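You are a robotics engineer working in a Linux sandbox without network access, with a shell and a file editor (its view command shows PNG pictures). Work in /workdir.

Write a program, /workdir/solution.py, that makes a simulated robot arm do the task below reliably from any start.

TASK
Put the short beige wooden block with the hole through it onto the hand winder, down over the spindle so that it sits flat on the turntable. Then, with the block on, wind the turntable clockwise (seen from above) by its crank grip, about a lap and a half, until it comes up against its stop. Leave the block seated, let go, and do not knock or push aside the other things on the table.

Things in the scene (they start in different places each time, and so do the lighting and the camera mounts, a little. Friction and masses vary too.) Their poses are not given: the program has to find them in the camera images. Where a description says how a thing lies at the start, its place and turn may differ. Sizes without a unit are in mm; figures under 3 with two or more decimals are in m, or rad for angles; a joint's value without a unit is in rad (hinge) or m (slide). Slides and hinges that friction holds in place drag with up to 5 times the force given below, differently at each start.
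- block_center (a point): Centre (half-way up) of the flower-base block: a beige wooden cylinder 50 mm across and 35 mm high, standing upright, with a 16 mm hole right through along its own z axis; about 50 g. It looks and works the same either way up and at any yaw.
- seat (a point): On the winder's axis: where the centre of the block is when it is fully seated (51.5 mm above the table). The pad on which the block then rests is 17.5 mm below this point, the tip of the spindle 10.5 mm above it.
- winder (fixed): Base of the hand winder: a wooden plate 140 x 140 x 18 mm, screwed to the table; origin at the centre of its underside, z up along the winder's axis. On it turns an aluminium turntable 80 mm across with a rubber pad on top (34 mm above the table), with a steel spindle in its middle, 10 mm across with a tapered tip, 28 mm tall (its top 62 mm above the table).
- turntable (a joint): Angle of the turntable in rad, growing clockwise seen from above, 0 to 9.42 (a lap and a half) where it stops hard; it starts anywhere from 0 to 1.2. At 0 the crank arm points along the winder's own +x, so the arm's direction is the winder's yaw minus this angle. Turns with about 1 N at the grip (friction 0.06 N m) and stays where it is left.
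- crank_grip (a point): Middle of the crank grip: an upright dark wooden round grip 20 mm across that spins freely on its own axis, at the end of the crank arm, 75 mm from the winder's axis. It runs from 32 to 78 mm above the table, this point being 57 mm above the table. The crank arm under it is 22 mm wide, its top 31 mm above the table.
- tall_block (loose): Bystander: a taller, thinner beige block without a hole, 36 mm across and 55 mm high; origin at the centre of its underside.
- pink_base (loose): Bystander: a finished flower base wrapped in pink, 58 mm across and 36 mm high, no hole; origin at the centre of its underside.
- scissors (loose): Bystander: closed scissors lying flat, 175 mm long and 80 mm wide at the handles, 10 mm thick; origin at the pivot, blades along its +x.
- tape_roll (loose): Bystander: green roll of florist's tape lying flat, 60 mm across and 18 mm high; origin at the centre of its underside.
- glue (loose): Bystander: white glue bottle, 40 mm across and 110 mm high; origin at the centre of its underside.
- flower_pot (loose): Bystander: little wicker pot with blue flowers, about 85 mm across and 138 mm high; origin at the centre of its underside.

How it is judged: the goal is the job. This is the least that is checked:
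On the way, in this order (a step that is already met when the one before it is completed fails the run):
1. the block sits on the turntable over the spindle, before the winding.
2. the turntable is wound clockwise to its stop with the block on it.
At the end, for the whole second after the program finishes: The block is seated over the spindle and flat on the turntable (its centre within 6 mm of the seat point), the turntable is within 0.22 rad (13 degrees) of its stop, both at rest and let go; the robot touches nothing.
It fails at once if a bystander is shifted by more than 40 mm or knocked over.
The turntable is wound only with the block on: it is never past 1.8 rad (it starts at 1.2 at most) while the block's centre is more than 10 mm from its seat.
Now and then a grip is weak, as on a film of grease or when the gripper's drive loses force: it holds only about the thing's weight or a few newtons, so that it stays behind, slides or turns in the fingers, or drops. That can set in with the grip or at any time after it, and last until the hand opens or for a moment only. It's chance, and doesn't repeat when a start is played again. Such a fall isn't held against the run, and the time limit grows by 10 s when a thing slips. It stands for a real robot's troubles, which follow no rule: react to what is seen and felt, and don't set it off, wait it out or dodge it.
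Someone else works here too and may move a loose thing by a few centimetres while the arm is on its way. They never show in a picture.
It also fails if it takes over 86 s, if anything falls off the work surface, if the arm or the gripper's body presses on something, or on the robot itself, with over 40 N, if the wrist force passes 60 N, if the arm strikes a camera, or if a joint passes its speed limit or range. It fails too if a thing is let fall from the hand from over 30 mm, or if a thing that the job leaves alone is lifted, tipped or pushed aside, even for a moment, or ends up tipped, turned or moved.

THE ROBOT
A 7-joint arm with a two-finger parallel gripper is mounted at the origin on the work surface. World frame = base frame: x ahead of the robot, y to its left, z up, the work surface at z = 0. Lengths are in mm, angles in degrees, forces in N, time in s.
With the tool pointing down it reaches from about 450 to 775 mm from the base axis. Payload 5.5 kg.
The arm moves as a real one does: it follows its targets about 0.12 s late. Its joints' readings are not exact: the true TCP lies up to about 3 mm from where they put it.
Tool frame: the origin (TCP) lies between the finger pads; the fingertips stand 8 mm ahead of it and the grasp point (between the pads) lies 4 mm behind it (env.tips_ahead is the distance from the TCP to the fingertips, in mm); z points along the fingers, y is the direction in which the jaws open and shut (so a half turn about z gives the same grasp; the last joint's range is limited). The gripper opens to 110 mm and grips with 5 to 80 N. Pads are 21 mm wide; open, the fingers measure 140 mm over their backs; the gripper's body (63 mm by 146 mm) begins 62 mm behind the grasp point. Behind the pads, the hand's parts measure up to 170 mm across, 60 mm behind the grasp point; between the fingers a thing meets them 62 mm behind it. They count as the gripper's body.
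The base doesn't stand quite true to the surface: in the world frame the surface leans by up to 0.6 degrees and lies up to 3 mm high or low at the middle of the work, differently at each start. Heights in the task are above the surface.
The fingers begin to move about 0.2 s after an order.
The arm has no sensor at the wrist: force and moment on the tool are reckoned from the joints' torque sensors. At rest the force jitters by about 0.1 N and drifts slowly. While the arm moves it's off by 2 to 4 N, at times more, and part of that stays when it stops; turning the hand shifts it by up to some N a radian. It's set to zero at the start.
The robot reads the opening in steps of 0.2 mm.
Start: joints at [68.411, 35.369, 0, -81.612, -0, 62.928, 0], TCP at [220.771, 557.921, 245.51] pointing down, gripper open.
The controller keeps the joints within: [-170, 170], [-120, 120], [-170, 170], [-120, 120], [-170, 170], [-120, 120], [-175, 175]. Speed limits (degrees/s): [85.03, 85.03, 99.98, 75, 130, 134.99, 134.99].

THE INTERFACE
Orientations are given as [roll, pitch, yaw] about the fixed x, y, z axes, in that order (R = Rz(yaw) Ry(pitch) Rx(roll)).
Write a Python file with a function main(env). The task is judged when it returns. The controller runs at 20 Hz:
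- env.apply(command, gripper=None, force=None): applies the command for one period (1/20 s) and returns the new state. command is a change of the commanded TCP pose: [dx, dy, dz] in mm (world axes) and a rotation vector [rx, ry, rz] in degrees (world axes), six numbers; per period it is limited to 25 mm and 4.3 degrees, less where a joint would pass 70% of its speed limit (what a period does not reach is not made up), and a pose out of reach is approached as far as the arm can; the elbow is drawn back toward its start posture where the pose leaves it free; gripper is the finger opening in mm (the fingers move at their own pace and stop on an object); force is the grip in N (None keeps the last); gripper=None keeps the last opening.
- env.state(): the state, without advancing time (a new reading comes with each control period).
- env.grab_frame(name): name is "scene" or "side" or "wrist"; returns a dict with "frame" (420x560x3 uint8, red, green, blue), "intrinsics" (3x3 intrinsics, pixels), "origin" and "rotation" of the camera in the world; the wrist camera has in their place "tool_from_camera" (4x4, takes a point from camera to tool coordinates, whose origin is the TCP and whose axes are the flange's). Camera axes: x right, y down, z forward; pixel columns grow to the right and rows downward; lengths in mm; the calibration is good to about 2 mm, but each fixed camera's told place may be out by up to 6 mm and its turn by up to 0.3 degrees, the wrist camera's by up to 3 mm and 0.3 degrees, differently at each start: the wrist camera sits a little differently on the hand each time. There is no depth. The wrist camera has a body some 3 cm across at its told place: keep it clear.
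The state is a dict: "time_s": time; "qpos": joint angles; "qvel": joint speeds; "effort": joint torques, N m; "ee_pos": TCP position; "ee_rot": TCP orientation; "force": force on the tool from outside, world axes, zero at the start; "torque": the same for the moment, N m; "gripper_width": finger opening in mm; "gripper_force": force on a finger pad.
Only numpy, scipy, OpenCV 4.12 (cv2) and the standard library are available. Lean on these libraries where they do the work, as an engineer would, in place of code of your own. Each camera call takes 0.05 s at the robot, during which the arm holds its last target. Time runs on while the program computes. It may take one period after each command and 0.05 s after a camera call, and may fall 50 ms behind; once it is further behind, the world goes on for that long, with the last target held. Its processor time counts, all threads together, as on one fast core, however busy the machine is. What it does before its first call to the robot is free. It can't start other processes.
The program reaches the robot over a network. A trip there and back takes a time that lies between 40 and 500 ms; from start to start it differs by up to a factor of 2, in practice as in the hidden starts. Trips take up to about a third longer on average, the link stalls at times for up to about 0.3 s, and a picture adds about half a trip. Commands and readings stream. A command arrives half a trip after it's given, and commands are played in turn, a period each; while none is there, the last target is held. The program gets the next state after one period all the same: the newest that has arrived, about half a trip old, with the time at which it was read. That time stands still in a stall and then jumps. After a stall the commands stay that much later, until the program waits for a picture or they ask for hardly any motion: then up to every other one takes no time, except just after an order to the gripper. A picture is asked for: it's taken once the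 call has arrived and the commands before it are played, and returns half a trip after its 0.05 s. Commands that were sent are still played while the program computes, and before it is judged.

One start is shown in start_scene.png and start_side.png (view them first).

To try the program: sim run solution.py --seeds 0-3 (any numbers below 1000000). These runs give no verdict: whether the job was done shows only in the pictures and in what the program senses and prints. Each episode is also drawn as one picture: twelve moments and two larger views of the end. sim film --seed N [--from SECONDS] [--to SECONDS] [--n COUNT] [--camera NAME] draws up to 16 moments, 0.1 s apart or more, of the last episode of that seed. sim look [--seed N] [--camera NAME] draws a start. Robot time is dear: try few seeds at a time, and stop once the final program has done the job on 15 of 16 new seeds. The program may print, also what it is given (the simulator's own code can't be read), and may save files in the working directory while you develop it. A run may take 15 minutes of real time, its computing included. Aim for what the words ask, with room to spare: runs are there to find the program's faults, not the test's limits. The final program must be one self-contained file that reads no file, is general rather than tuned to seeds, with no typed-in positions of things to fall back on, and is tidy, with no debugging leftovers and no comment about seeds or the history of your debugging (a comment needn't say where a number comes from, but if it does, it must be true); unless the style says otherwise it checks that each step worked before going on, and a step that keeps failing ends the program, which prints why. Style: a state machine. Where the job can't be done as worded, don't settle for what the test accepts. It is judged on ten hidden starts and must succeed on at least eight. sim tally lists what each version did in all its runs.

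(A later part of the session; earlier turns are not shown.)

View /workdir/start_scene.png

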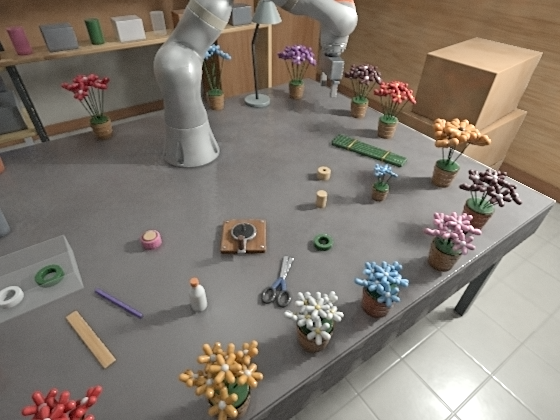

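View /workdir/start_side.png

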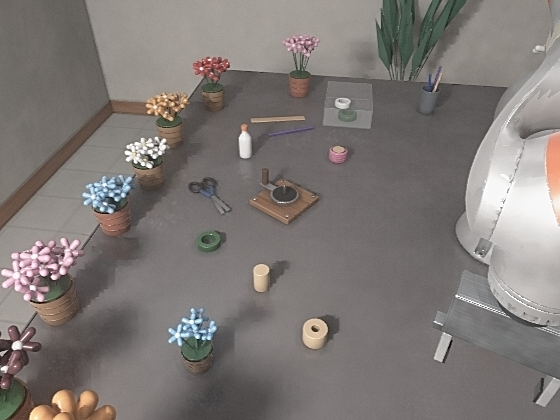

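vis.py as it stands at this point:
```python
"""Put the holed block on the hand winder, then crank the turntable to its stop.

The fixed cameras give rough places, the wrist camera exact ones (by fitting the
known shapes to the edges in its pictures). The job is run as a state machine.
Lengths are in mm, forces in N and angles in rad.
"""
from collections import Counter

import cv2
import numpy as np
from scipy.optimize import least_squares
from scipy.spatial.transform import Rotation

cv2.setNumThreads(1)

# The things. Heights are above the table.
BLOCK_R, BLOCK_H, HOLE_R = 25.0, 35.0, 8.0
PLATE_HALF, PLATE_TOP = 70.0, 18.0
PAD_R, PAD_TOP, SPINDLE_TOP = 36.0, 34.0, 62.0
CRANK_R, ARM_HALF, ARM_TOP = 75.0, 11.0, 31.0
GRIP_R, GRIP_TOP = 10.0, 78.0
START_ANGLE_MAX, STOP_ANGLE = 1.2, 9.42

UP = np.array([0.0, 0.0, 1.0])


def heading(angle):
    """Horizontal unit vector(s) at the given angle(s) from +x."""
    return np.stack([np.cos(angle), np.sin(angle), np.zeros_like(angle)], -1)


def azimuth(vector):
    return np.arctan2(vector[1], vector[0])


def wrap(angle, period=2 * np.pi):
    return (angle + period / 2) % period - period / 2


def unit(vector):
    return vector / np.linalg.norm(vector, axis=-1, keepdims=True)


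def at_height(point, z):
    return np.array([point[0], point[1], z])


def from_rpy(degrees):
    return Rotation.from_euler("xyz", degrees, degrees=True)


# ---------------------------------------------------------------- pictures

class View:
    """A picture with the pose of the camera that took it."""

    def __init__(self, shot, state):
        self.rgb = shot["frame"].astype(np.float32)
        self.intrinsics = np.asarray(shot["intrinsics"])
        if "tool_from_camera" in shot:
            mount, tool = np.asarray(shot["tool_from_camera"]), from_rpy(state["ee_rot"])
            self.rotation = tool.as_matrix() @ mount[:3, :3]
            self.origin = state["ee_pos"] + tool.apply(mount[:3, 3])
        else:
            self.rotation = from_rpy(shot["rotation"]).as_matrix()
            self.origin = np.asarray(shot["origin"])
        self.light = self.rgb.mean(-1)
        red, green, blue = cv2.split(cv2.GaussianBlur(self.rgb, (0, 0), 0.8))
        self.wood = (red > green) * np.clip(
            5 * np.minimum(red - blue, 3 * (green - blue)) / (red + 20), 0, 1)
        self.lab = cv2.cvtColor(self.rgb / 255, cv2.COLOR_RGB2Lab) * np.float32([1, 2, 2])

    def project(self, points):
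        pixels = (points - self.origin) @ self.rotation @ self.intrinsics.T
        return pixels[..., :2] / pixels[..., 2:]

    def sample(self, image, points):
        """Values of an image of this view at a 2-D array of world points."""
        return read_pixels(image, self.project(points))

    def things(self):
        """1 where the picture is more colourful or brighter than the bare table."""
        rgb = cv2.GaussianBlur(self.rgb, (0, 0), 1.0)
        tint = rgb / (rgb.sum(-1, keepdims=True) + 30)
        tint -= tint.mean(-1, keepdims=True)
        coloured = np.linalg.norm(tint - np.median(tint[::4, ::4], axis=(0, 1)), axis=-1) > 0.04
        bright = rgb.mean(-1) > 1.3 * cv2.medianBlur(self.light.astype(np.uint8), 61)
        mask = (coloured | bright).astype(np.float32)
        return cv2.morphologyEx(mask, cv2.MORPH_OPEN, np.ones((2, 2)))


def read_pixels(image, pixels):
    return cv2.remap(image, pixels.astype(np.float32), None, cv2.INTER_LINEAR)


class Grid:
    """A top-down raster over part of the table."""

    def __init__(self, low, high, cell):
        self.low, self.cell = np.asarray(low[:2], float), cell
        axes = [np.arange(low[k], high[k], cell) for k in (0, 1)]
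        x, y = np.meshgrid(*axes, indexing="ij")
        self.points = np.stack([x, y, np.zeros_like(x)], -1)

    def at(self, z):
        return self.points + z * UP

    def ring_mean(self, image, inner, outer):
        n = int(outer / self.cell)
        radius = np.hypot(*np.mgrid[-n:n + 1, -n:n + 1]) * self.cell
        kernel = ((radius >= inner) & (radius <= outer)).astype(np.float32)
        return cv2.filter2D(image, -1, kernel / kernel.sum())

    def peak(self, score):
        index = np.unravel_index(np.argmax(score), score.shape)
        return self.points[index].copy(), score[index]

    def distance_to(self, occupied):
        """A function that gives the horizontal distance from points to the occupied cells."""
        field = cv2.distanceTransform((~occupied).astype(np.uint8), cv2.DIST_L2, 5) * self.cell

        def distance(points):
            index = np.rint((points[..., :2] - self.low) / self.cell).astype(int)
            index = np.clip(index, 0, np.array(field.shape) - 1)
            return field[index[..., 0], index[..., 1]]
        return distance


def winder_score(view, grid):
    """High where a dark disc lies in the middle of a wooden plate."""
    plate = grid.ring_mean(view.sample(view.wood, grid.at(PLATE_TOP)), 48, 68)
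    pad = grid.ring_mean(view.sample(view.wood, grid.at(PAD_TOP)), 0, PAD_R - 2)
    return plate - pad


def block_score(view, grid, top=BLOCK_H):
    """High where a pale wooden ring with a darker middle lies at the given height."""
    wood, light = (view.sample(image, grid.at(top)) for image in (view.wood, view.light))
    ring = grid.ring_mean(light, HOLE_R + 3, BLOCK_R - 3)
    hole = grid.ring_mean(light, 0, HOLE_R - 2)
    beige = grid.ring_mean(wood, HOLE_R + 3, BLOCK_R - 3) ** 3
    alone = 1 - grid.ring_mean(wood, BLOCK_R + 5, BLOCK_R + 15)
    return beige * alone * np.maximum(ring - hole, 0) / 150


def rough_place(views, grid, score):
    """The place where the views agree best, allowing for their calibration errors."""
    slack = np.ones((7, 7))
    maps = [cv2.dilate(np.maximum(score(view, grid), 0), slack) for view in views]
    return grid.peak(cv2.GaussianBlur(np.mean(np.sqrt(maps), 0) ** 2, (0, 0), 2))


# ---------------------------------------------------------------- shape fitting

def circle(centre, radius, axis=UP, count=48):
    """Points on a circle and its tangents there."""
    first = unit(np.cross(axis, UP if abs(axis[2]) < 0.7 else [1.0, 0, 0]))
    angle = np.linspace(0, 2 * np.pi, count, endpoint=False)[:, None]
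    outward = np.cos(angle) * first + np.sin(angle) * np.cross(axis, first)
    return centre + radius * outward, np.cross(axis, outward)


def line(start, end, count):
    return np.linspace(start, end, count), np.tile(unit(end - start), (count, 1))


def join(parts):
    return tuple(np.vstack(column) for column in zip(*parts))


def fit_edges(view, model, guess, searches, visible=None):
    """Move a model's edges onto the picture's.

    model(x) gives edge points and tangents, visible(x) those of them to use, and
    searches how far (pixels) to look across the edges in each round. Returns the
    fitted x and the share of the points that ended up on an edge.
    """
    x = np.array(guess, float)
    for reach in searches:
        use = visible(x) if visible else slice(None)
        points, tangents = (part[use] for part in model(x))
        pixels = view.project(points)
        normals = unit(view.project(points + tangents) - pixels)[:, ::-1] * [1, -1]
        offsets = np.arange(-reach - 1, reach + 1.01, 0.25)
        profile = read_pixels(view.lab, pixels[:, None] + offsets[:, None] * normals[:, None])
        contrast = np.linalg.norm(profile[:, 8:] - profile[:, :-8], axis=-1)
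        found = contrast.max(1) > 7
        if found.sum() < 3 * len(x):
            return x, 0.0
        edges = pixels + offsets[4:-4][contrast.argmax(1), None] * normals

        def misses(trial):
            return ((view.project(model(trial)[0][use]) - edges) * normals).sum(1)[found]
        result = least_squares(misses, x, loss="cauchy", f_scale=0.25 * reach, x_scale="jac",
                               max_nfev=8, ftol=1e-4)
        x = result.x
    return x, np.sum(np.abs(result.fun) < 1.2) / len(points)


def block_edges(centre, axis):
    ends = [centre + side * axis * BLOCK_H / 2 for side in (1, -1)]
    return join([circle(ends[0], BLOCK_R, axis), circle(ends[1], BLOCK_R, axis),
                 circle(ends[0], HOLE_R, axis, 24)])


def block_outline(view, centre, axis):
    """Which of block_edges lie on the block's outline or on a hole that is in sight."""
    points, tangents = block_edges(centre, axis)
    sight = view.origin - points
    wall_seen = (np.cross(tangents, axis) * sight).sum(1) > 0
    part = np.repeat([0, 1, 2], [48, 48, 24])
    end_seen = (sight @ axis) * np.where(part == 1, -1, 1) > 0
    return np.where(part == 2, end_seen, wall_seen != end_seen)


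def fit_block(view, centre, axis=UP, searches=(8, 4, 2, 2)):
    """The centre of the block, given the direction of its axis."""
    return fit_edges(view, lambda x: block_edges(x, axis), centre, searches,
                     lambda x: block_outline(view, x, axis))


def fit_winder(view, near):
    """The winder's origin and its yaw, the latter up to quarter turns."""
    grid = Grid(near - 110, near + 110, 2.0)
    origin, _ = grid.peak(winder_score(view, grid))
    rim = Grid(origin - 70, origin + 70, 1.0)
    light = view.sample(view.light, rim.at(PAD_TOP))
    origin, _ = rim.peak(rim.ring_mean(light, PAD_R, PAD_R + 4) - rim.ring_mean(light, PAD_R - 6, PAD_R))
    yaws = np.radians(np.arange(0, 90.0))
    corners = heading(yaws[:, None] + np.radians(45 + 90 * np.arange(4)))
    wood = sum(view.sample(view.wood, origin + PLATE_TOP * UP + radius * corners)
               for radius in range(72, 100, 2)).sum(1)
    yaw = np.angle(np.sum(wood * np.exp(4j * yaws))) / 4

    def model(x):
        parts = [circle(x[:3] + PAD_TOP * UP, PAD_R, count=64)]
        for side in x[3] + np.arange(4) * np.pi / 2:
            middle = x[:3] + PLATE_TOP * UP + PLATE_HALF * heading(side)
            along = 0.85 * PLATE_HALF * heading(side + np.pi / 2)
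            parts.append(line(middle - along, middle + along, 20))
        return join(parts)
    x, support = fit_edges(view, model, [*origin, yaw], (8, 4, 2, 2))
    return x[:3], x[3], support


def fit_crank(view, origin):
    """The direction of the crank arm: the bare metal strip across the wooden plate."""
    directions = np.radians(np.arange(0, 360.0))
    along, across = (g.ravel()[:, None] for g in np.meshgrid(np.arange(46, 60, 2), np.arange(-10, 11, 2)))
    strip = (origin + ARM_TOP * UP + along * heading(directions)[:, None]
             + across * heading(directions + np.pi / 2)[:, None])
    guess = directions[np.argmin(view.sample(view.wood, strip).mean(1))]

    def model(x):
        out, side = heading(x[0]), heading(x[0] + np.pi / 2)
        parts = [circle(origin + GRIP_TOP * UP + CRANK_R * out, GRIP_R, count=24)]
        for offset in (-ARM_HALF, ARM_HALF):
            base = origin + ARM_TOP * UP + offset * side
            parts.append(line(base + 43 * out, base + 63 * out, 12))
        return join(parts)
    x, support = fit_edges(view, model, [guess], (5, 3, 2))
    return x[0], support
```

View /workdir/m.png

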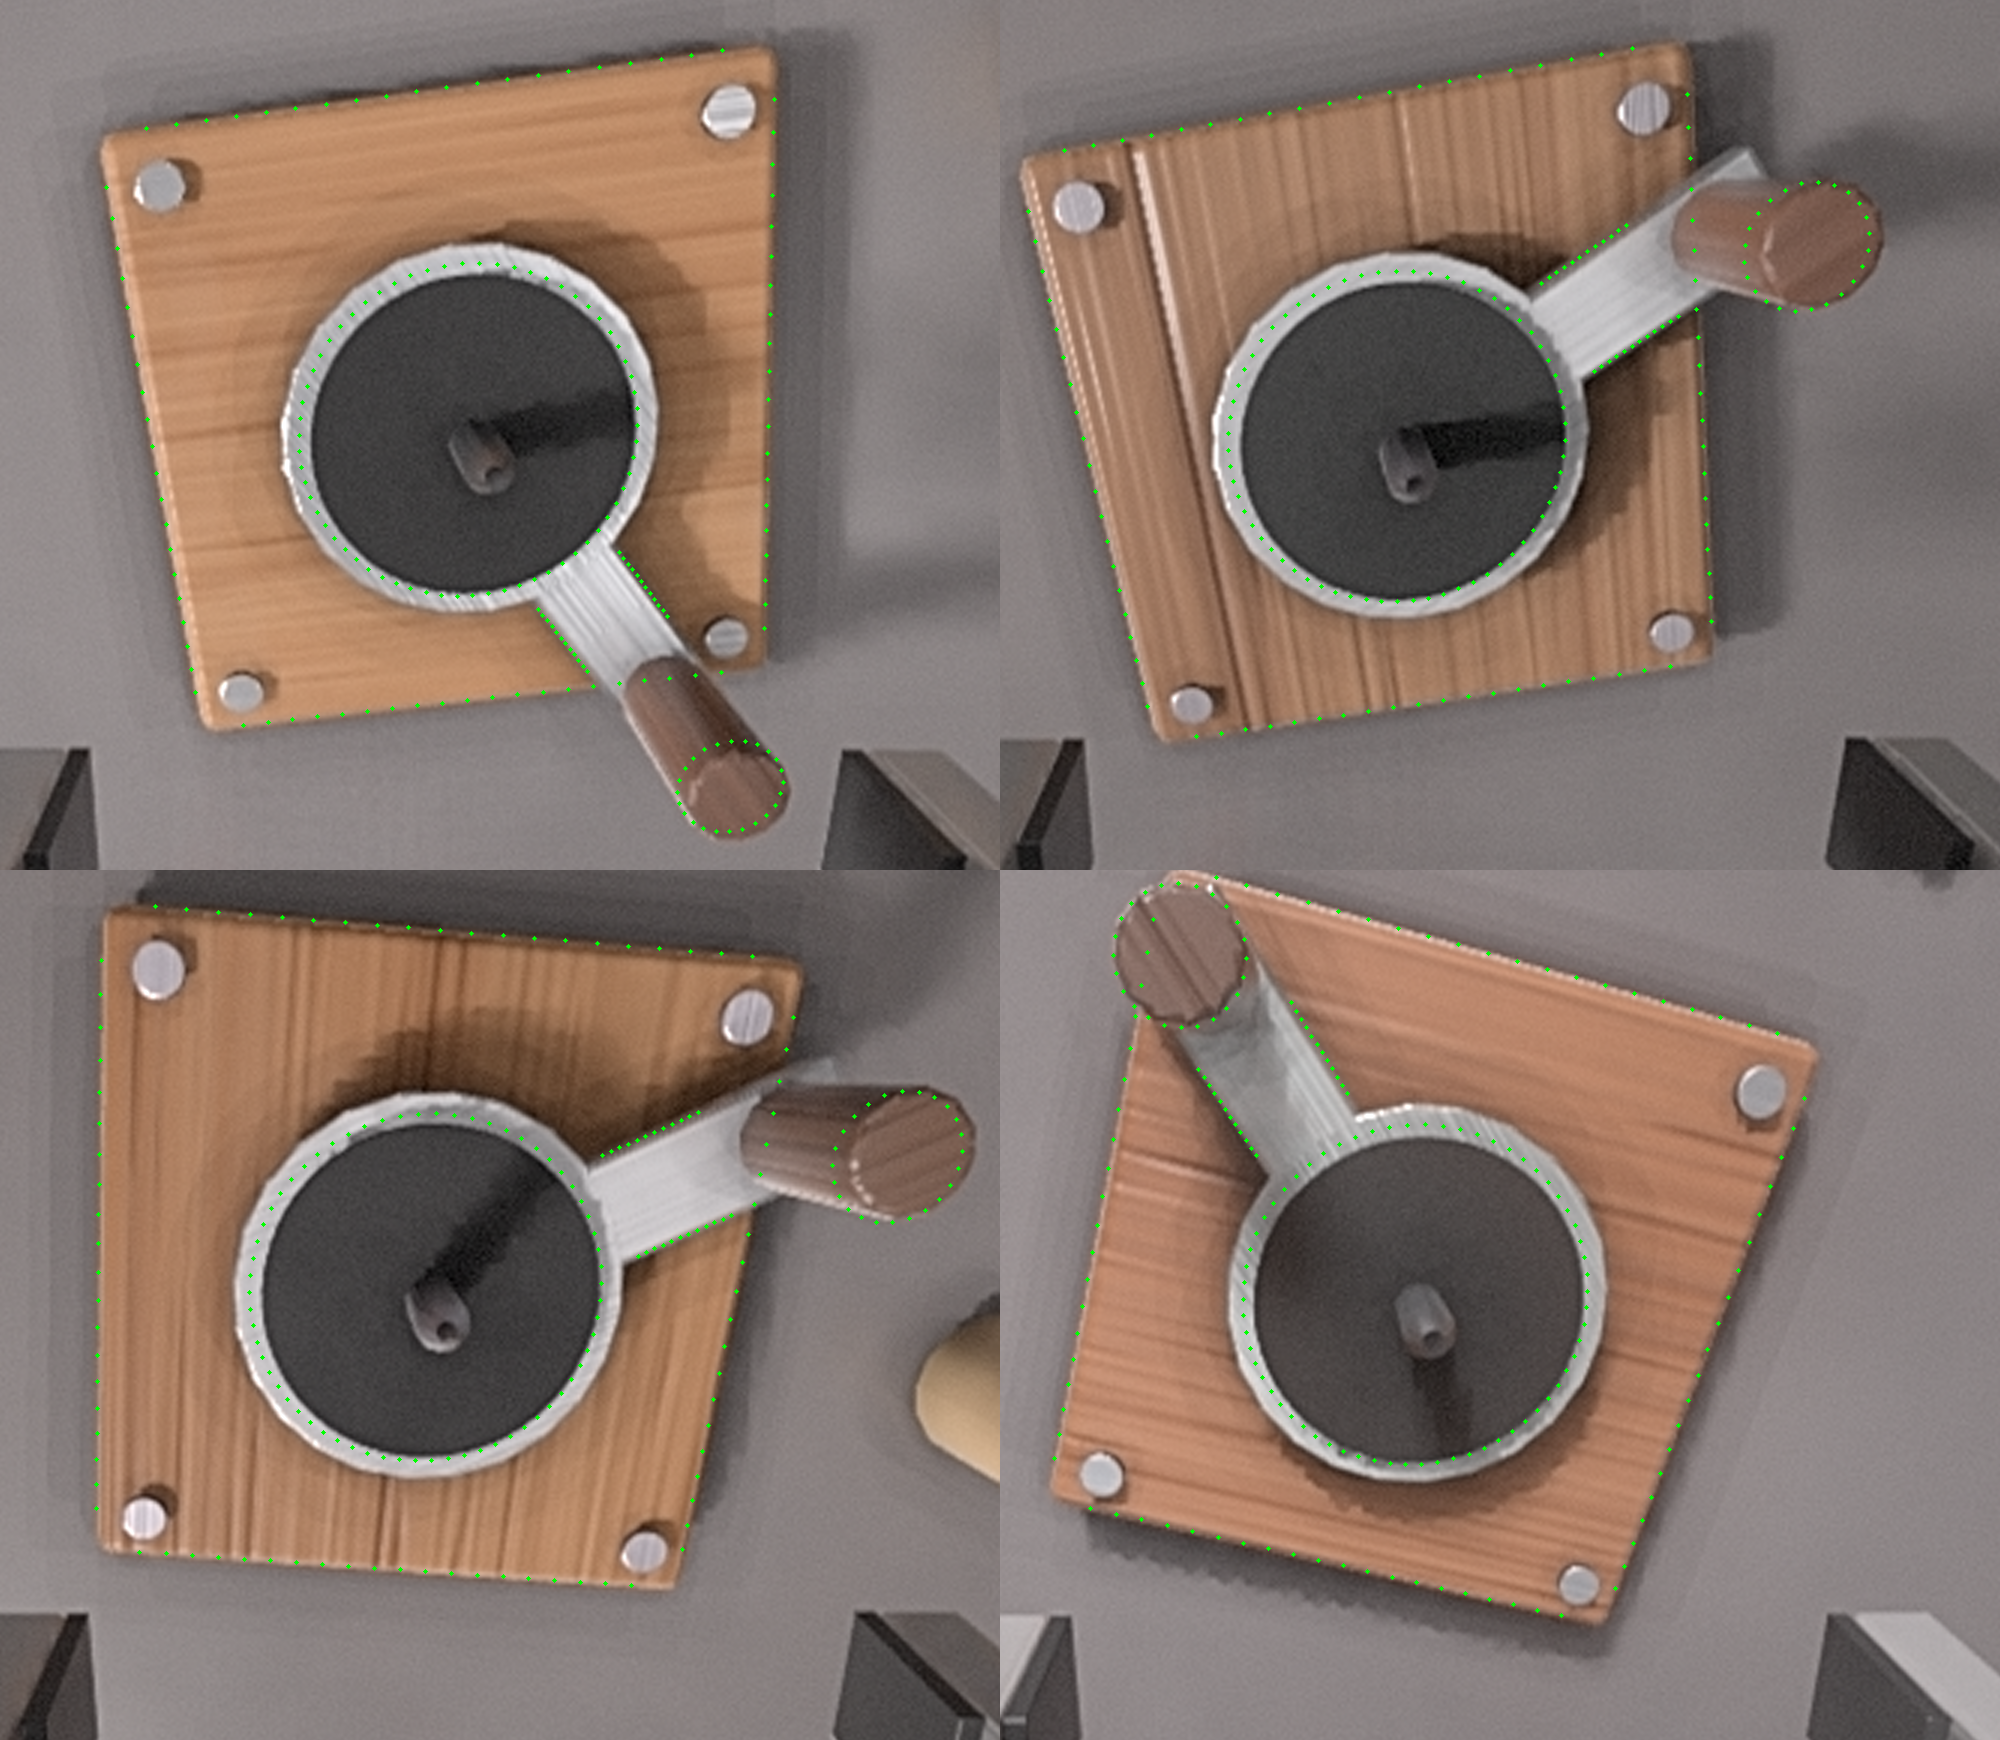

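```bash
cd /workdir; cat > t4.py <<'E'
import pickle,glob,time,vis
from vis import *
np.set_printoptions(precision=2,suppress=True)
for f in sorted(glob.glob('data/h*.pkl')):
    d=pickle.load(open(f,'rb')); V={k:View(*v) for k,v in d.items() if len(k)>1}
    print(f)
    for r in (34,34.5,35):
        out=[]
        for k in ['w1','w2','w3']:
            vis.PAD_R=34.5;o,y,s=fit_winder(V[k],np.r_[d['w'],0])
            x,s2=fit_edges(V[k],lambda x:circle(x+34*UP,r,count=64),o,(3,2,2));out.append(x)
        print(' pad',r,*out,s2)
    for h in (69,69.5,70):
        vis.PLATE_HALF=h;vis.PAD_R=34.3
        print(' plate',h,*[(lambda r:(r[0],round(float(r[2]),2),round(float(fit_crank(V[k],r[0])[1]),2)))(fit_winder(V[k],np.r_[d['w'],0])) for k in ['w1','w2','w3']])
    if '530' in f: continue
    for r in (24,24.3,24.6):
        vis.BLOCK_R=r;out=[]
        for k in ['b1','b2','b3']:
            b=np.r_[d['b'],0];gg=Grid(b-100,b+100,1.5);p,s=gg.peak(block_score(V[k],gg));out.append(fit_block(V[k],p+17.5*UP)[0])
        print(' block',r,*out)
E
python3 t4.py
```

```text
data/h460_-180.pkl
 pad 34 [ 451.09 -188.99   -2.93] [ 451.07 -188.85   -2.16] [ 451.82 -188.39   -1.15] 1.0
 pad 34.5 [ 450.24 -189.19   -7.34] [ 450.24 -189.04   -5.33] [ 450.41 -188.35   -4.4 ] 1.0
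 pad 35 [ 449.42 -189.39  -11.68] [ 449.39 -189.23   -8.55] [ 449.02 -188.31   -7.61] 1.0
 plate 69 (array([ 451.85, -188.42,   -1.62]), 0.85, 0.69) (array([ 451.79, -188.26,   -2.1 ]), 0.81, 0.58) (array([ 451.86, -187.98,   -2.03]), 0.81, 0.6)
 plate 69.5 (array([ 451.4 , -188.64,   -3.63]), 0.94, 0.67) (array([ 451.37, -188.38,   -3.63]), 0.85, 0.54) (array([ 451.55, -188.14,   -2.93]), 0.83, 0.58)
 plate 70 (array([ 450.91, -188.82,   -5.51]), 0.92, 0.75) (array([ 450.82, -188.8 ,   -3.93]), 0.79, 0.6) (array([ 451.16, -188.35,   -3.3 ]), 0.78, 0.56)
 block 24 [673.58 224.4   23.6 ] [673.23 224.2   21.39] [673.52 224.48  24.2 ]
 block 24.3 [673.18 223.75  20.62] [672.86 223.59  19.33] [673.11 223.83  21.  ]
 block 24.6 [672.74 223.09  17.11] [672.45 222.94  17.16] [672.71 223.22  17.93]
data/h488_-112.pkl
 pad 34 [ 482.34 -107.3    -2.72] [ 482.31 -107.43   -1.94] [ 482.75 -107.19   -1.24] 1.0
 pad 34.5 [ 481.54 -107.37   -7.05] [ 481.52 -107.53   -5.14] [ 481.41 -107.16   -4.39] 1.0
 pad 35 [ 480.76 -107.49  -11.44] [ 480.73 -107.63   -8.37] [ 480.07 -107.12   -7.61] 1.0
 plate 69 (array([ 483.02, -106.58,   -2.28]), 0.78, 0.52) (array([ 483.02, -107.  ,   -1.72]), 0.81, 0.29) (array([ 483.27, -106.75,   -1.53]), 0.83, 0.48)
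 plate 69.5 (array([ 482.56, -106.85,   -4.45]), 0.84, 0.65) (array([ 482.56, -107.09,   -3.04]), 0.86, 0.33) (array([ 482.63, -106.87,   -2.68]), 0.86, 0.52)
 plate 70 (array([ 482.19, -107.05,   -4.96]), 0.83, 0.71) (array([ 482.06, -107.34,   -3.67]), 0.75, 0.35) (array([ 482.12, -107.07,   -3.33]), 0.77, 0.35)
 block 24 [ 537.23 -425.34   18.83] [ 537.01 -425.67   17.72] [ 537.39 -425.37   19.29]
 block 24.3 [ 536.37 -424.89   15.76] [ 536.18 -425.23   15.56] [ 536.63 -424.96   16.27]
 block 24.6 [ 535.6 -424.4   12.5] [ 535.39 -424.77   13.54] [ 535.76 -424.51   13.02]
data/h530_-204.pkl
 pad 34 [ 528.64 -205.14    4.35] [ 528.74 -205.22    5.58] [ 529.34 -205.05    6.41] 1.0
 pad 34.5 [ 527.88 -205.22    0.06] [ 528.01 -205.3     2.47] [ 528.15 -204.91    3.47] 1.0
 pad 35 [ 527.14 -205.3    -4.26] [ 527.28 -205.38   -0.67] [ 526.83 -204.79    0.31] 1.0
 plate 69 (array([ 529.21, -204.57,    6.04]), 0.84, 0.56) (array([ 529.04, -204.83,    5.42]), 0.82, 0.54) (array([ 529.7 , -204.86,    6.45]), 0.82, 0.5)
 plate 69.5 (array([ 528.76, -204.75,    4.08]), 0.94, 0.56) (array([ 528.65, -205.  ,    4.14]), 0.91, 0.6) (array([ 529.19, -204.95,    5.34]), 0.87, 0.52)
 plate 70 (array([ 528.4 , -204.89,    2.27]), 0.93, 0.5) (array([ 528.34, -205.15,    3.04]), 0.88, 0.46) (array([ 528.68, -204.94,    4.01]), 0.87, 0.58)
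data/h626_16.pkl
 pad 34 [622.48  16.29   1.09] [622.42  16.22   1.13] [623.08  16.67   2.53] 1.0
 pad 34.5 [621.77  15.96  -3.39] [621.74  15.88  -1.98] [621.81  16.33  -0.61] 1.0
 pad 35 [621.1   15.62  -7.71] [621.06  15.56  -5.09] [620.55  15.97  -3.73] 1.0
 plate 69 (array([623.2 ,  16.82,   2.22]), 0.86, 0.58) (array([623.08,  16.67,   1.32]), 0.83, 0.44) (array([622.72,  16.89,   1.15]), 0.81, 0.6)
 plate 69.5 (array([622.8 ,  16.57,   0.03]), 0.94, 0.62) (array([622.65,  16.39,  -0.15]), 0.94, 0.65) (array([622.39,  16.76,  -0.21]), 0.79, 0.62)
 plate 70 (array([622.44,  16.41,  -1.98]), 0.96, 0.65) (array([622.32,  16.17,  -1.43]), 0.92, 0.52) (array([622.64,  16.37,  -0.27]), 0.78, 0.54)
 block 24 [516.91 272.57  22.26] [516.8  272.29  20.43] [516.92 272.64  22.48]
 block 24.3 [516.39 272.06  18.88] [516.27 271.78  18.21] [516.38 272.07  19.02]
 block 24.6 [515.9  271.54  15.58] [515.74 271.21  15.98] [515.87 271.57  15.68]
```

```bash
cd /workdir; python3 - <<'E'
s=open('vis.py').read()
s=s.replace('''# The things. Heights are above the table.
BLOCK_R, BLOCK_H, HOLE_R = 25.0, 35.0, 8.0
PLATE_HALF, PLATE_TOP = 70.0, 18.0
PAD_R, PAD_TOP, SPINDLE_TOP = 36.0, 34.0, 62.0
CRANK_R, ARM_HALF, ARM_TOP = 75.0, 11.0, 31.0
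GRIP_R, GRIP_TOP = 10.0, 78.0
START_ANGLE_MAX, STOP_ANGLE = 1.2, 9.42
''','''# The things. Heights are above the table; widths are those of the outlines in the
# pictures, which rounded edges make a little smaller than the nominal ones.
BLOCK_R, BLOCK_H, HOLE_R = 24.55, 35.0, 8.0
PLATE_HALF, PLATE_TOP = 69.4, 18.0
PAD_R, PAD_TOP, SPINDLE_TOP = 33.8, 34.0, 62.0
SEAT_HEIGHT = PAD_TOP + BLOCK_H / 2
CRANK_R, ARM_HALF, ARM_TOP = 75.0, 10.6, 31.0
GRIP_R, GRIP_TOP = 9.8, 78.0
START_ANGLE_MAX, STOP_ANGLE = 1.2, 9.42

# The hand.
BLOCK_OPENING, BLOCK_FORCE = 84.0, 14.0
CRANK_OPENING, CRANK_FORCE = 46.0, 14.0
BLOCK_GRASP_RISE = 3.0      # TCP above the block's centre
CRANK_GRASP_HEIGHT = 58.0   # TCP above the table
CAMERA_SETBACK = 84.0       # wrist camera from the TCP, along the tool's -x

# Motion.
PERIOD = 0.05
TRAVEL_SPEED, TURN_SPEED, WIND_SPEED, CREEP_SPEED = 280.0, 1.2, 60.0, 5.0
TRAVEL_HEIGHT = 190.0
LINK_WAIT = 0.9             # by then an order's effect shows in the readings
MAX_TRIES = 4
''')
s=s.replace('''    x, support = fit_edges(view, model, [*origin, yaw], (8, 4, 2, 2))
    return x[:3], x[3], support''','''    x, plate_support = fit_edges(view, model, [*origin, yaw], (8, 4, 2))
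    origin, pad_support = fit_edges(view, lambda p: circle(p + PAD_TOP * UP, PAD_R, count=96), x[:3], (2, 2))
    return origin, x[3], min(plate_support, pad_support)''')
s=s.replace('''    x, support = fit_edges(view, model, [guess], (5, 3, 2))
''','''
    def visible(x):
        points, tangents = model(x)
        against_the_background = (np.cross(tangents, UP) * (view.origin - points)).sum(1) < 0
        return against_the_background | (np.arange(len(points)) >= 24)
    x, support = fit_edges(view, model, [guess], (5, 3, 2), visible)
''')
open('vis.py','w').write(s)
E
cat > ctl.py <<'E'


# ---------------------------------------------------------------- the arm

def hand_rotation(yaw, tilt=0.0):
    """The hand pointing down with its x axis at yaw, then tilted about the jaws' axis."""
    return Rotation.from_euler("xyz", [np.pi, tilt, yaw])


def natural_yaw(point):
    """The hand's yaw over a point with the last joint in the middle of its range."""
    return azimuth(point) + np.pi


def ramp(length, speed, rise_time=0.35):
    """Shares of a path's length, one for each period, with a smooth start and end."""
    cruise = np.ones(max(1, int(np.ceil(length / speed / PERIOD))))
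    rates = np.convolve(cruise, np.ones(round(rise_time / PERIOD)))
    return np.cumsum(rates) / rates.sum()


class Arm:
    """Keeps count of the commanded pose and moves it smoothly."""

    def __init__(self, env):
        self.env = env
        self.state = env.state()
        self.adopt_reading()

    def adopt_reading(self):
        self.pos = np.array(self.state["ee_pos"], float)
        _, self.tilt, yaw = np.radians(self.state["ee_rot"])
        self.yaw = natural_yaw(self.pos) + wrap(yaw - natural_yaw(self.pos))

    @property
    def rotation(self):
        return hand_rotation(self.yaw, self.tilt)

    @property
    def force(self):
        return np.array(self.state["force"])

    @property
    def width(self):
        return self.state["gripper_width"]

    def step(self, pos, yaw=None, tilt=None):
        before = self.rotation
        self.yaw = self.yaw if yaw is None else yaw
        self.tilt = self.tilt if tilt is None else tilt
        turn = (self.rotation * before.inv()).as_rotvec(degrees=True)
        self.state = self.env.apply(np.r_[pos - self.pos, turn])
        self.pos = np.array(pos)

    def glide(self, goal, yaw=None, tilt=None, speed=TRAVEL_SPEED, stop=None):
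        """Move along an arc round the base. False if stop() ended the move early."""
        def polar(pos, hand_yaw, hand_tilt):
            return np.array([np.hypot(*pos[:2]), azimuth(pos), pos[2], hand_yaw, hand_tilt])
        start = polar(self.pos, self.yaw, self.tilt)
        span = polar(goal, self.yaw if yaw is None else yaw, self.tilt if tilt is None else tilt) - start
        length = np.linalg.norm([1.3 * span[0], span[1] * (start[0] + span[0] / 2), span[2]])
        turn = max(abs(span[3]), abs(span[3] - span[1]), 1.5 * abs(span[4]))
        for share in ramp(max(length, turn * speed / TURN_SPEED), speed):
            radius, angle, z, hand_yaw, hand_tilt = start + share * span
            self.step(radius * heading(angle) + z * UP, hand_yaw, hand_tilt)
            if stop and stop():
                return False
        return True

    def on_target(self, slack):
        turn = (from_rpy(self.state["ee_rot"]) * self.rotation.inv()).magnitude()
        return np.linalg.norm(self.state["ee_pos"] - self.pos) < slack and 200 * turn < slack

    def rest(self):
        """Wait until the arm has reached its target or has long stood still."""
        moved_at = self.state["time_s"]
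        while not self.on_target(0.2) and self.state["time_s"] - moved_at < LINK_WAIT:
            self.step(self.pos)
            if np.abs(self.state["qvel"]).max() > 1.0:
                moved_at = self.state["time_s"]

    def go(self, goal, yaw=None, tilt=None, speed=TRAVEL_SPEED):
        """Move through free space and come to rest, making up what the controller cut short."""
        self.glide(goal, yaw, tilt, speed)
        self.rest()
        if not self.on_target(1.0):
            yaw, tilt = self.yaw, self.tilt
            self.adopt_reading()
            self.glide(goal, yaw, tilt, speed / 2)
            self.rest()
            if not self.on_target(1.0):
                self.adopt_reading()

    def rise(self, z, speed=TRAVEL_SPEED):
        if self.pos[2] < z - 1:
            self.glide(at_height(self.pos, z), speed=speed)

    def descend(self, z, speed, limit):
        """Go straight down. False if something pushed back with more than limit."""
        free = self.force[2]
        self.glide(at_height(self.pos, z), speed=speed, stop=lambda: self.force[2] - free > limit)
        if self.force[2] - free > limit:
            self.step(self.pos + min(20.0, self.state["ee_pos"][2] + 3 - self.pos[2]) * UP)
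            return False
        self.rest()
        return self.force[2] - free <= limit

    def order_jaws(self, width, force=None):
        self.state = self.env.apply(np.zeros(6), gripper=width, force=force)

    def jaws(self, width, force=None):
        """Order an opening and wait until the fingers have reached it or have stopped."""
        self.order_jaws(width, force)
        start, last, since = self.width, self.width, self.state["time_s"]
        while abs(self.width - width) > 1.5:
            self.step(self.pos)
            if abs(self.width - last) > 0.3:
                last, since = self.width, self.state["time_s"]
            if self.state["time_s"] - since > (0.2 if abs(last - start) > 3 else LINK_WAIT + 0.3):
                break

    def look(self, camera="wrist"):
        shot = self.env.grab_frame(camera)
        self.state = self.env.state()
        return View(shot, self.state)

    def to_tool(self, point):
        return from_rpy(self.state["ee_rot"]).inv().apply(point - self.state["ee_pos"])

    def to_world(self, point):
        return from_rpy(self.state["ee_rot"]).apply(point) + self.state["ee_pos"]


# ---------------------------------------------------------------- the job

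class GiveUp(Exception):
    pass


class Job:
    """The state machine: each state is a method that returns the next state, or None at the end."""

    def __init__(self, env):
        self.arm = Arm(env)
        self.table = Grid([280, -640], [860, 640], 2.0)
        self.setbacks = Counter()
        self.to_tall = None         # distance from points to things the hand's body could meet
        self.winder = None          # origin of the winder
        self.winder_yaw = None
        self.angle = None           # the turntable's angle
        self.block = None           # the block's centre, where it was last seen or lost
        self.held = np.zeros(3)     # the block's centre in the tool frame
        self.jaw_middle = 0.0       # tool y at which the wrist camera sees the middle of the jaws
        self.felt_stop = False

    def run(self):
        state = self.survey
        while state:
            print(f"{self.arm.state['time_s']:5.1f} s  {state.__name__}")
            state = state()

    def retry(self, state, why):
        """Go on with the given state after a failed check, unless it keeps failing."""
        self.setbacks[why] += 1
        if self.setbacks[why] >= MAX_TRIES:
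            raise GiveUp(f"{why} ({MAX_TRIES} times)")
        print(f"         {why}")
        return state

    # Helpers

    def look_down_on(self, point, height, yaw=None):
        """A wrist picture with the camera nearly above the point."""
        arm = self.arm
        yaw = natural_yaw(point) if yaw is None else yaw
        goal = at_height(point + CAMERA_SETBACK / 2 * heading(yaw), height)
        goal[:2] *= max(1.0, 430 / np.hypot(*goal[:2]))
        if self.passes_tall_things(goal):
            arm.rise(TRAVEL_HEIGHT)
            arm.glide(at_height(goal, max(height, TRAVEL_HEIGHT)), yaw)
        arm.go(goal, yaw)
        return arm.look()

    def look_at_winder(self):
        return self.look_down_on(self.winder, self.winder[2] + 150)

    def passes_tall_things(self, goal, margin=70):
        start = self.arm.pos
        radii = np.linspace(np.hypot(*start[:2]), np.hypot(*goal[:2]), 60)
        path = radii[:, None] * heading(np.linspace(azimuth(start), azimuth(goal), 60))
        return self.to_tall(path).min() < margin

    def grasp_yaw(self, view):
        """The yaw that leaves the fingers, the hand and the camera most room round the block."""
        grid = Grid(self.block - 120, self.block + 120, 2.0)
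        others = view.things()
        outline = cv2.convexHull(view.project(block_edges(self.block, UP)[0]).astype(np.int32))
        cv2.fillConvexPoly(others, outline, 0)
        cv2.polylines(others, [outline], True, 0, 9)
        floor = self.block[2] - BLOCK_H / 2
        to_low = grid.distance_to(sum(view.sample(others, grid.at(floor + z)) for z in (15, 35)) > 0.5)
        fingers = [(x, side * (BLOCK_OPENING / 2 + y), 0) for x in (-11, 11) for y in (0, 15) for side in (-1, 1)]
        body = [(x, y, 0) for x in (-32, 32) for y in (-85, -40, 40, 85)] + [(-CAMERA_SETBACK - 15, 22, 0)]

        def merit(turn):
            hand = hand_rotation(natural_yaw(self.block) + turn)
            room = min(to_low(self.block + hand.apply(fingers)).min(), 25)
            return room + min(self.to_tall(self.block + hand.apply(body)).min(), 50) - 3 * abs(turn)
        return natural_yaw(self.block) + max(np.radians(np.arange(-90, 91, 10)), key=merit)

    def block_in_hand(self):
        return abs(self.arm.width - 2 * BLOCK_R) < 4

    def measure_held(self):
        """Find the block between the fingers. False if it is not there, upright."""
        if not self.block_in_hand():
            return False
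        centre, support = fit_block(self.arm.look(), self.arm.to_world(self.held), searches=(12, 6, 3, 2, 2))
        self.held = self.arm.to_tool(centre)
        return support > 0.6 and self.block_in_hand()

    def over_spindle(self, height):
        """The TCP position that puts the held block's centre on the winder's axis at a height."""
        return self.winder + height * UP - hand_rotation(natural_yaw(self.winder)).apply(self.held)

    def on_crank(self, angle):
        """The TCP position that has the crank grip between the pads at a turntable angle."""
        grip = self.winder + CRANK_GRASP_HEIGHT * UP + CRANK_R * heading(self.winder_yaw - angle)
        return grip - hand_rotation(natural_yaw(self.winder)).apply([0, self.jaw_middle, 0])

    def is_seated(self, centre):
        miss = centre - self.winder - SEAT_HEIGHT * UP
        return np.hypot(*miss[:2]) < 6 and abs(miss[2]) < 7

    # States

    def survey(self):
        views = [self.arm.look("scene"), self.arm.look("side")]
        self.winder, winder_found = rough_place(views, self.table, winder_score)
        self.block, block_found = rough_place(views, self.table, block_score)
        if winder_found < 0.2 or block_found < 0.02:
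            return self.retry(self.survey, "the fixed cameras do not show the winder and the block")
        masks = [view.things() for view in views]
        tall = [np.minimum(*(view.sample(mask, self.table.at(z)) for view, mask in zip(views, masks)))
                for z in (95, 105, 115, 130)]
        self.to_tall = self.table.distance_to(np.max(tall, 0) > 0.5)
        return self.measure_winder

    def measure_winder(self):
        view = self.look_at_winder()
        origin, yaw, plate_support = fit_winder(view, self.winder)
        crank, crank_support = fit_crank(view, origin)
        if plate_support < 0.6 or crank_support < 0.4 or abs(origin[2]) > 20:
            return self.retry(self.measure_winder, "the winder does not fit its picture")
        # The turntable starts within less than a quarter turn, which settles the square plate's yaw.
        self.angle = wrap(yaw - crank - START_ANGLE_MAX / 2, np.pi / 2) + START_ANGLE_MAX / 2
        self.winder, self.winder_yaw = origin, crank + self.angle
        return self.find_block

    def find_block(self):
        self.arm.order_jaws(BLOCK_OPENING)
        view = self.look_down_on(self.block, TRAVEL_HEIGHT)
        grid = Grid(self.block - 150, self.block + 150, 1.5)
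        place, _ = grid.peak(block_score(view, grid))
        centre, support = fit_block(view, at_height(place, BLOCK_H / 2))
        if support < 0.7:
            return self.retry(self.find_block, "the block is not in the wrist picture")
        self.block = centre
        self.arm.go(self.block + 75 * UP, self.grasp_yaw(view))
        return self.reach_block

    def reach_block(self):
        arm = self.arm
        arm.go(self.block + (BLOCK_H / 2 + 20) * UP, speed=120)
        centre, support = fit_block(arm.look(), self.block, searches=(12, 6, 3, 2))
        if support < 0.7 or np.linalg.norm((centre - self.block)[:2]) > 6:
            arm.rise(TRAVEL_HEIGHT)
            return self.retry(self.find_block, "the block is not where it was")
        self.block = centre
        arm.glide(at_height(centre, arm.pos[2]))
        if not arm.descend(centre[2] + BLOCK_GRASP_RISE, 50, 12):
            arm.rise(TRAVEL_HEIGHT)
            return self.retry(self.find_block, "the fingers met something beside the block")
        return self.grasp_block

    def grasp_block(self):
        self.arm.jaws(0, BLOCK_FORCE)
        self.held = self.arm.to_tool(self.block)
        if not self.measure_held():
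            return self.retry(self.let_go, "the fingers did not close on the block")
        self.jaw_middle = self.held[1]
        return self.carry_block

    def carry_block(self):
        arm = self.arm
        goal = self.over_spindle(GRIP_TOP + 14 + BLOCK_H / 2)
        height = TRAVEL_HEIGHT if self.passes_tall_things(goal) else goal[2]
        legs = [(at_height(arm.pos, height), None, 150), (at_height(goal, height), natural_yaw(self.winder), 250)]
        for point, yaw, speed in legs:
            if not arm.glide(point, yaw, speed=speed, stop=lambda: not self.block_in_hand()):
                self.block = arm.to_world(self.held)
                return self.retry(self.let_go, "the block slipped out of the fingers")
        return self.insert_block

    def insert_block(self):
        arm = self.arm
        hover = SPINDLE_TOP + 6 + BLOCK_H / 2
        arm.go(self.over_spindle(hover), speed=120)
        self.block = arm.to_world(self.held)
        if not self.measure_held():
            return self.retry(self.let_go, "the block slipped out of the fingers")
        arm.go(self.over_spindle(hover))
        if not arm.descend(self.over_spindle(SEAT_HEIGHT + 3)[2], 25, 10):
            return self.retry(self.insert_block, "the block did not go over the spindle")
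        arm.descend(self.over_spindle(SEAT_HEIGHT - 4)[2], CREEP_SPEED, 5)
        self.block = self.winder + SEAT_HEIGHT * UP
        arm.jaws(66)
        arm.rise(self.winder[2] + GRIP_TOP + 25)
        return self.inspect

    def let_go(self):
        self.arm.jaws(BLOCK_OPENING)
        self.arm.rise(TRAVEL_HEIGHT)
        return self.find_block

    def inspect(self):
        """Check the block's seat and read the turntable's angle."""
        self.arm.order_jaws(110)
        view = self.look_at_winder()
        self.block, support = fit_block(view, self.winder + SEAT_HEIGHT * UP)
        if support < 0.6 or not self.is_seated(self.block):
            return self.retry(self.find_block, "the block is not seated")
        crank, support = fit_crank(view, self.winder)
        if support < 0.4:
            return self.retry(self.inspect, "the crank does not fit its picture")
        self.angle += wrap(self.winder_yaw - crank - self.angle)
        if STOP_ANGLE - self.angle < (0.1 if self.felt_stop else 0.03):
            print(f"Done: the block is seated and the turntable is at {self.angle:.2f} rad.")
            return None
        return self.grasp_crank

    def grasp_crank(self):
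        arm = self.arm
        grip = self.on_crank(self.angle)
        arm.order_jaws(CRANK_OPENING)
        arm.go(at_height(grip, self.winder[2] + GRIP_TOP + 20))
        arm.jaws(CRANK_OPENING)
        if not arm.descend(grip[2], 50, 12):
            return self.retry(self.leave_crank, "the fingers met something beside the crank grip")
        self.free_force = arm.force
        arm.jaws(0, CRANK_FORCE)
        if abs(arm.width - 2 * GRIP_R) > 3:
            return self.retry(self.leave_crank, "the fingers did not close on the crank grip")
        return self.wind

    def wind(self):
        arm = self.arm
        start, span = self.angle, max(0.0, STOP_ANGLE - 0.06 - self.angle)
        for share in ramp(CRANK_R * span, WIND_SPEED, 0.6):
            self.angle = start + share * span
            arm.step(self.on_crank(self.angle))
            if abs(arm.width - 2 * GRIP_R) > 4 or np.linalg.norm(arm.force - self.free_force) > 30:
                return self.retry(self.leave_crank, "the crank grip slipped or jammed")
        arm.rest()
        return self.meet_stop

    def meet_stop(self):
        arm = self.arm
        backward = heading(self.winder_yaw - STOP_ANGLE + np.pi / 2)
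        drag = arm.force @ backward
        self.felt_stop = False
        while self.angle < STOP_ANGLE + 0.08 and not self.felt_stop:
            self.angle += CREEP_SPEED * PERIOD / CRANK_R
            arm.step(self.on_crank(self.angle))
            self.felt_stop = arm.force @ backward - drag > 6
        return self.leave_crank

    def leave_crank(self):
        self.arm.jaws(CRANK_OPENING)
        self.arm.rise(self.winder[2] + GRIP_TOP + 25)
        return self.inspect


def main(env):
    job = Job(env)
    try:
        job.run()
    except GiveUp as reason:
        print(f"Giving up: {reason}.")
        job.arm.rest()
E
cat > log.py <<'E'

import pickle as _p
_main=main; _fe=fit_edges
def fit_edges(*a,**k):
    x,s=_fe(*a,**k); print('        fit',np.round(x,2),round(float(s),2)); return x,s
class _Env:
    def __init__(s,e): s.e=e; s.log=[]; s.pics=[]; s.tips_ahead=e.tips_ahead; s.cmd=e.state()['ee_pos'].copy()
    def apply(s,c,**k):
        st=s.e.apply(c,**k); s.cmd=s.cmd+c[:3]; s.log.append(np.r_[st['time_s'],st['ee_pos'],st['force'],st['gripper_width'],st['gripper_force'],s.cmd]); return st
    def state(s): return s.e.state()
    def grab_frame(s,n):
        f=s.e.grab_frame(n); s.pics.append((f,s.e.state())); return f
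def main(env):
    e=_Env(env)
    try: _main(e)
    finally:
        n='data/r%d.pkl'%(int(e.pics[0][0]['origin'][0]*1000)%100000); print(n)
        _p.dump((np.array(e.log),e.pics),open(n,'wb'))
E
cat > mk.sh <<'E'
cat vis.py ctl.py > solution.py; cat solution.py log.py > dev.py
E
cat > show.py <<'E'
import pickle,sys,cv2,numpy as np
L,P=pickle.load(open(sys.argv[1],'rb'))
ims=[cv2.putText(f['frame'][...,::-1].copy(),'%d: %.1f'%(i,s['time_s']),(5,20),0,.7,(0,255,255),2) for i,(f,s) in enumerate(P)][2:][:12]
while len(ims)%3: ims.append(ims[0]*0)
top=np.vstack([np.hstack(ims[i:i+3]) for i in range(0,len(ims),3)])
g=np.full((500,1680,3),255,'u1');T=L[-1,0]
for f in range(-30,31,10): cv2.line(g,(0,250-f*7),(1680,250-f*7),(200,200,200));cv2.putText(g,str(f),(0,250-f*7),0,.5,(0,0,0))
for t in range(0,int(T),2): cv2.putText(g,str(t),(int(t/T*1680),495),0,.4,(0,0,0))
for y,c in [(L[:,4],(0,0,255)),(L[:,5],(0,160,0)),(L[:,6],(255,0,0)),(L[:,7]/4,(0,0,0)),(L[:,3]/10-35,(200,0,200))]:
    cv2.polylines(g,[np.c_[L[:,0]/T*1680,250-y*7].astype('i4')],False,c)
cv2.imwrite('m.png',np.vstack([top,g]))
E
sh mk.sh; sim run dev.py --seeds 1
```

```text
seed 1: ran (46.71 s, 0.51 s of it while the program computed)
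  peaks (forces smoothed over 0.04 s; joint_speed as a share of its limit): {'wrist_N': 19.58, 'joint_speed': 0.55}
  printed:
      0.0 s  survey
      0.5 s  measure_winder
            fit [ 6.2287e+02  1.6450e+01  3.6000e-01 -2.2000e-01] 0.89
            fit [622.79  16.39   2.92] 0.99
            fit [0.62] 0.72
      4.8 s  find_block
            fit [516.44 271.88  17.22] 0.89
      9.2 s  reach_block
            fit [518.76 267.75  17.29] 0.86
     12.1 s  grasp_block
            fit [516.83 267.54  17.91] 0.81
     13.1 s  carry_block
     16.4 s  insert_block
            fit [622.68  16.32  88.11] 0.9
     24.1 s  inspect
            fit [624.19  16.79  52.03] 0.88
            fit [0.62] 0.85
     25.5 s  grasp_crank
     29.1 s  wind
     41.6 s  meet_stop
     43.0 s  leave_crank
     44.0 s  inspect
            fit [622.25  15.09  51.11] 0.93
            fit [4.5] 0.78
    Done: the block is seated and the turntable is at 9.41 rad.
    data/r92287.pkl
seed 1 drawn, picture: /workdir/pics/film_6_1.png
1 run
```

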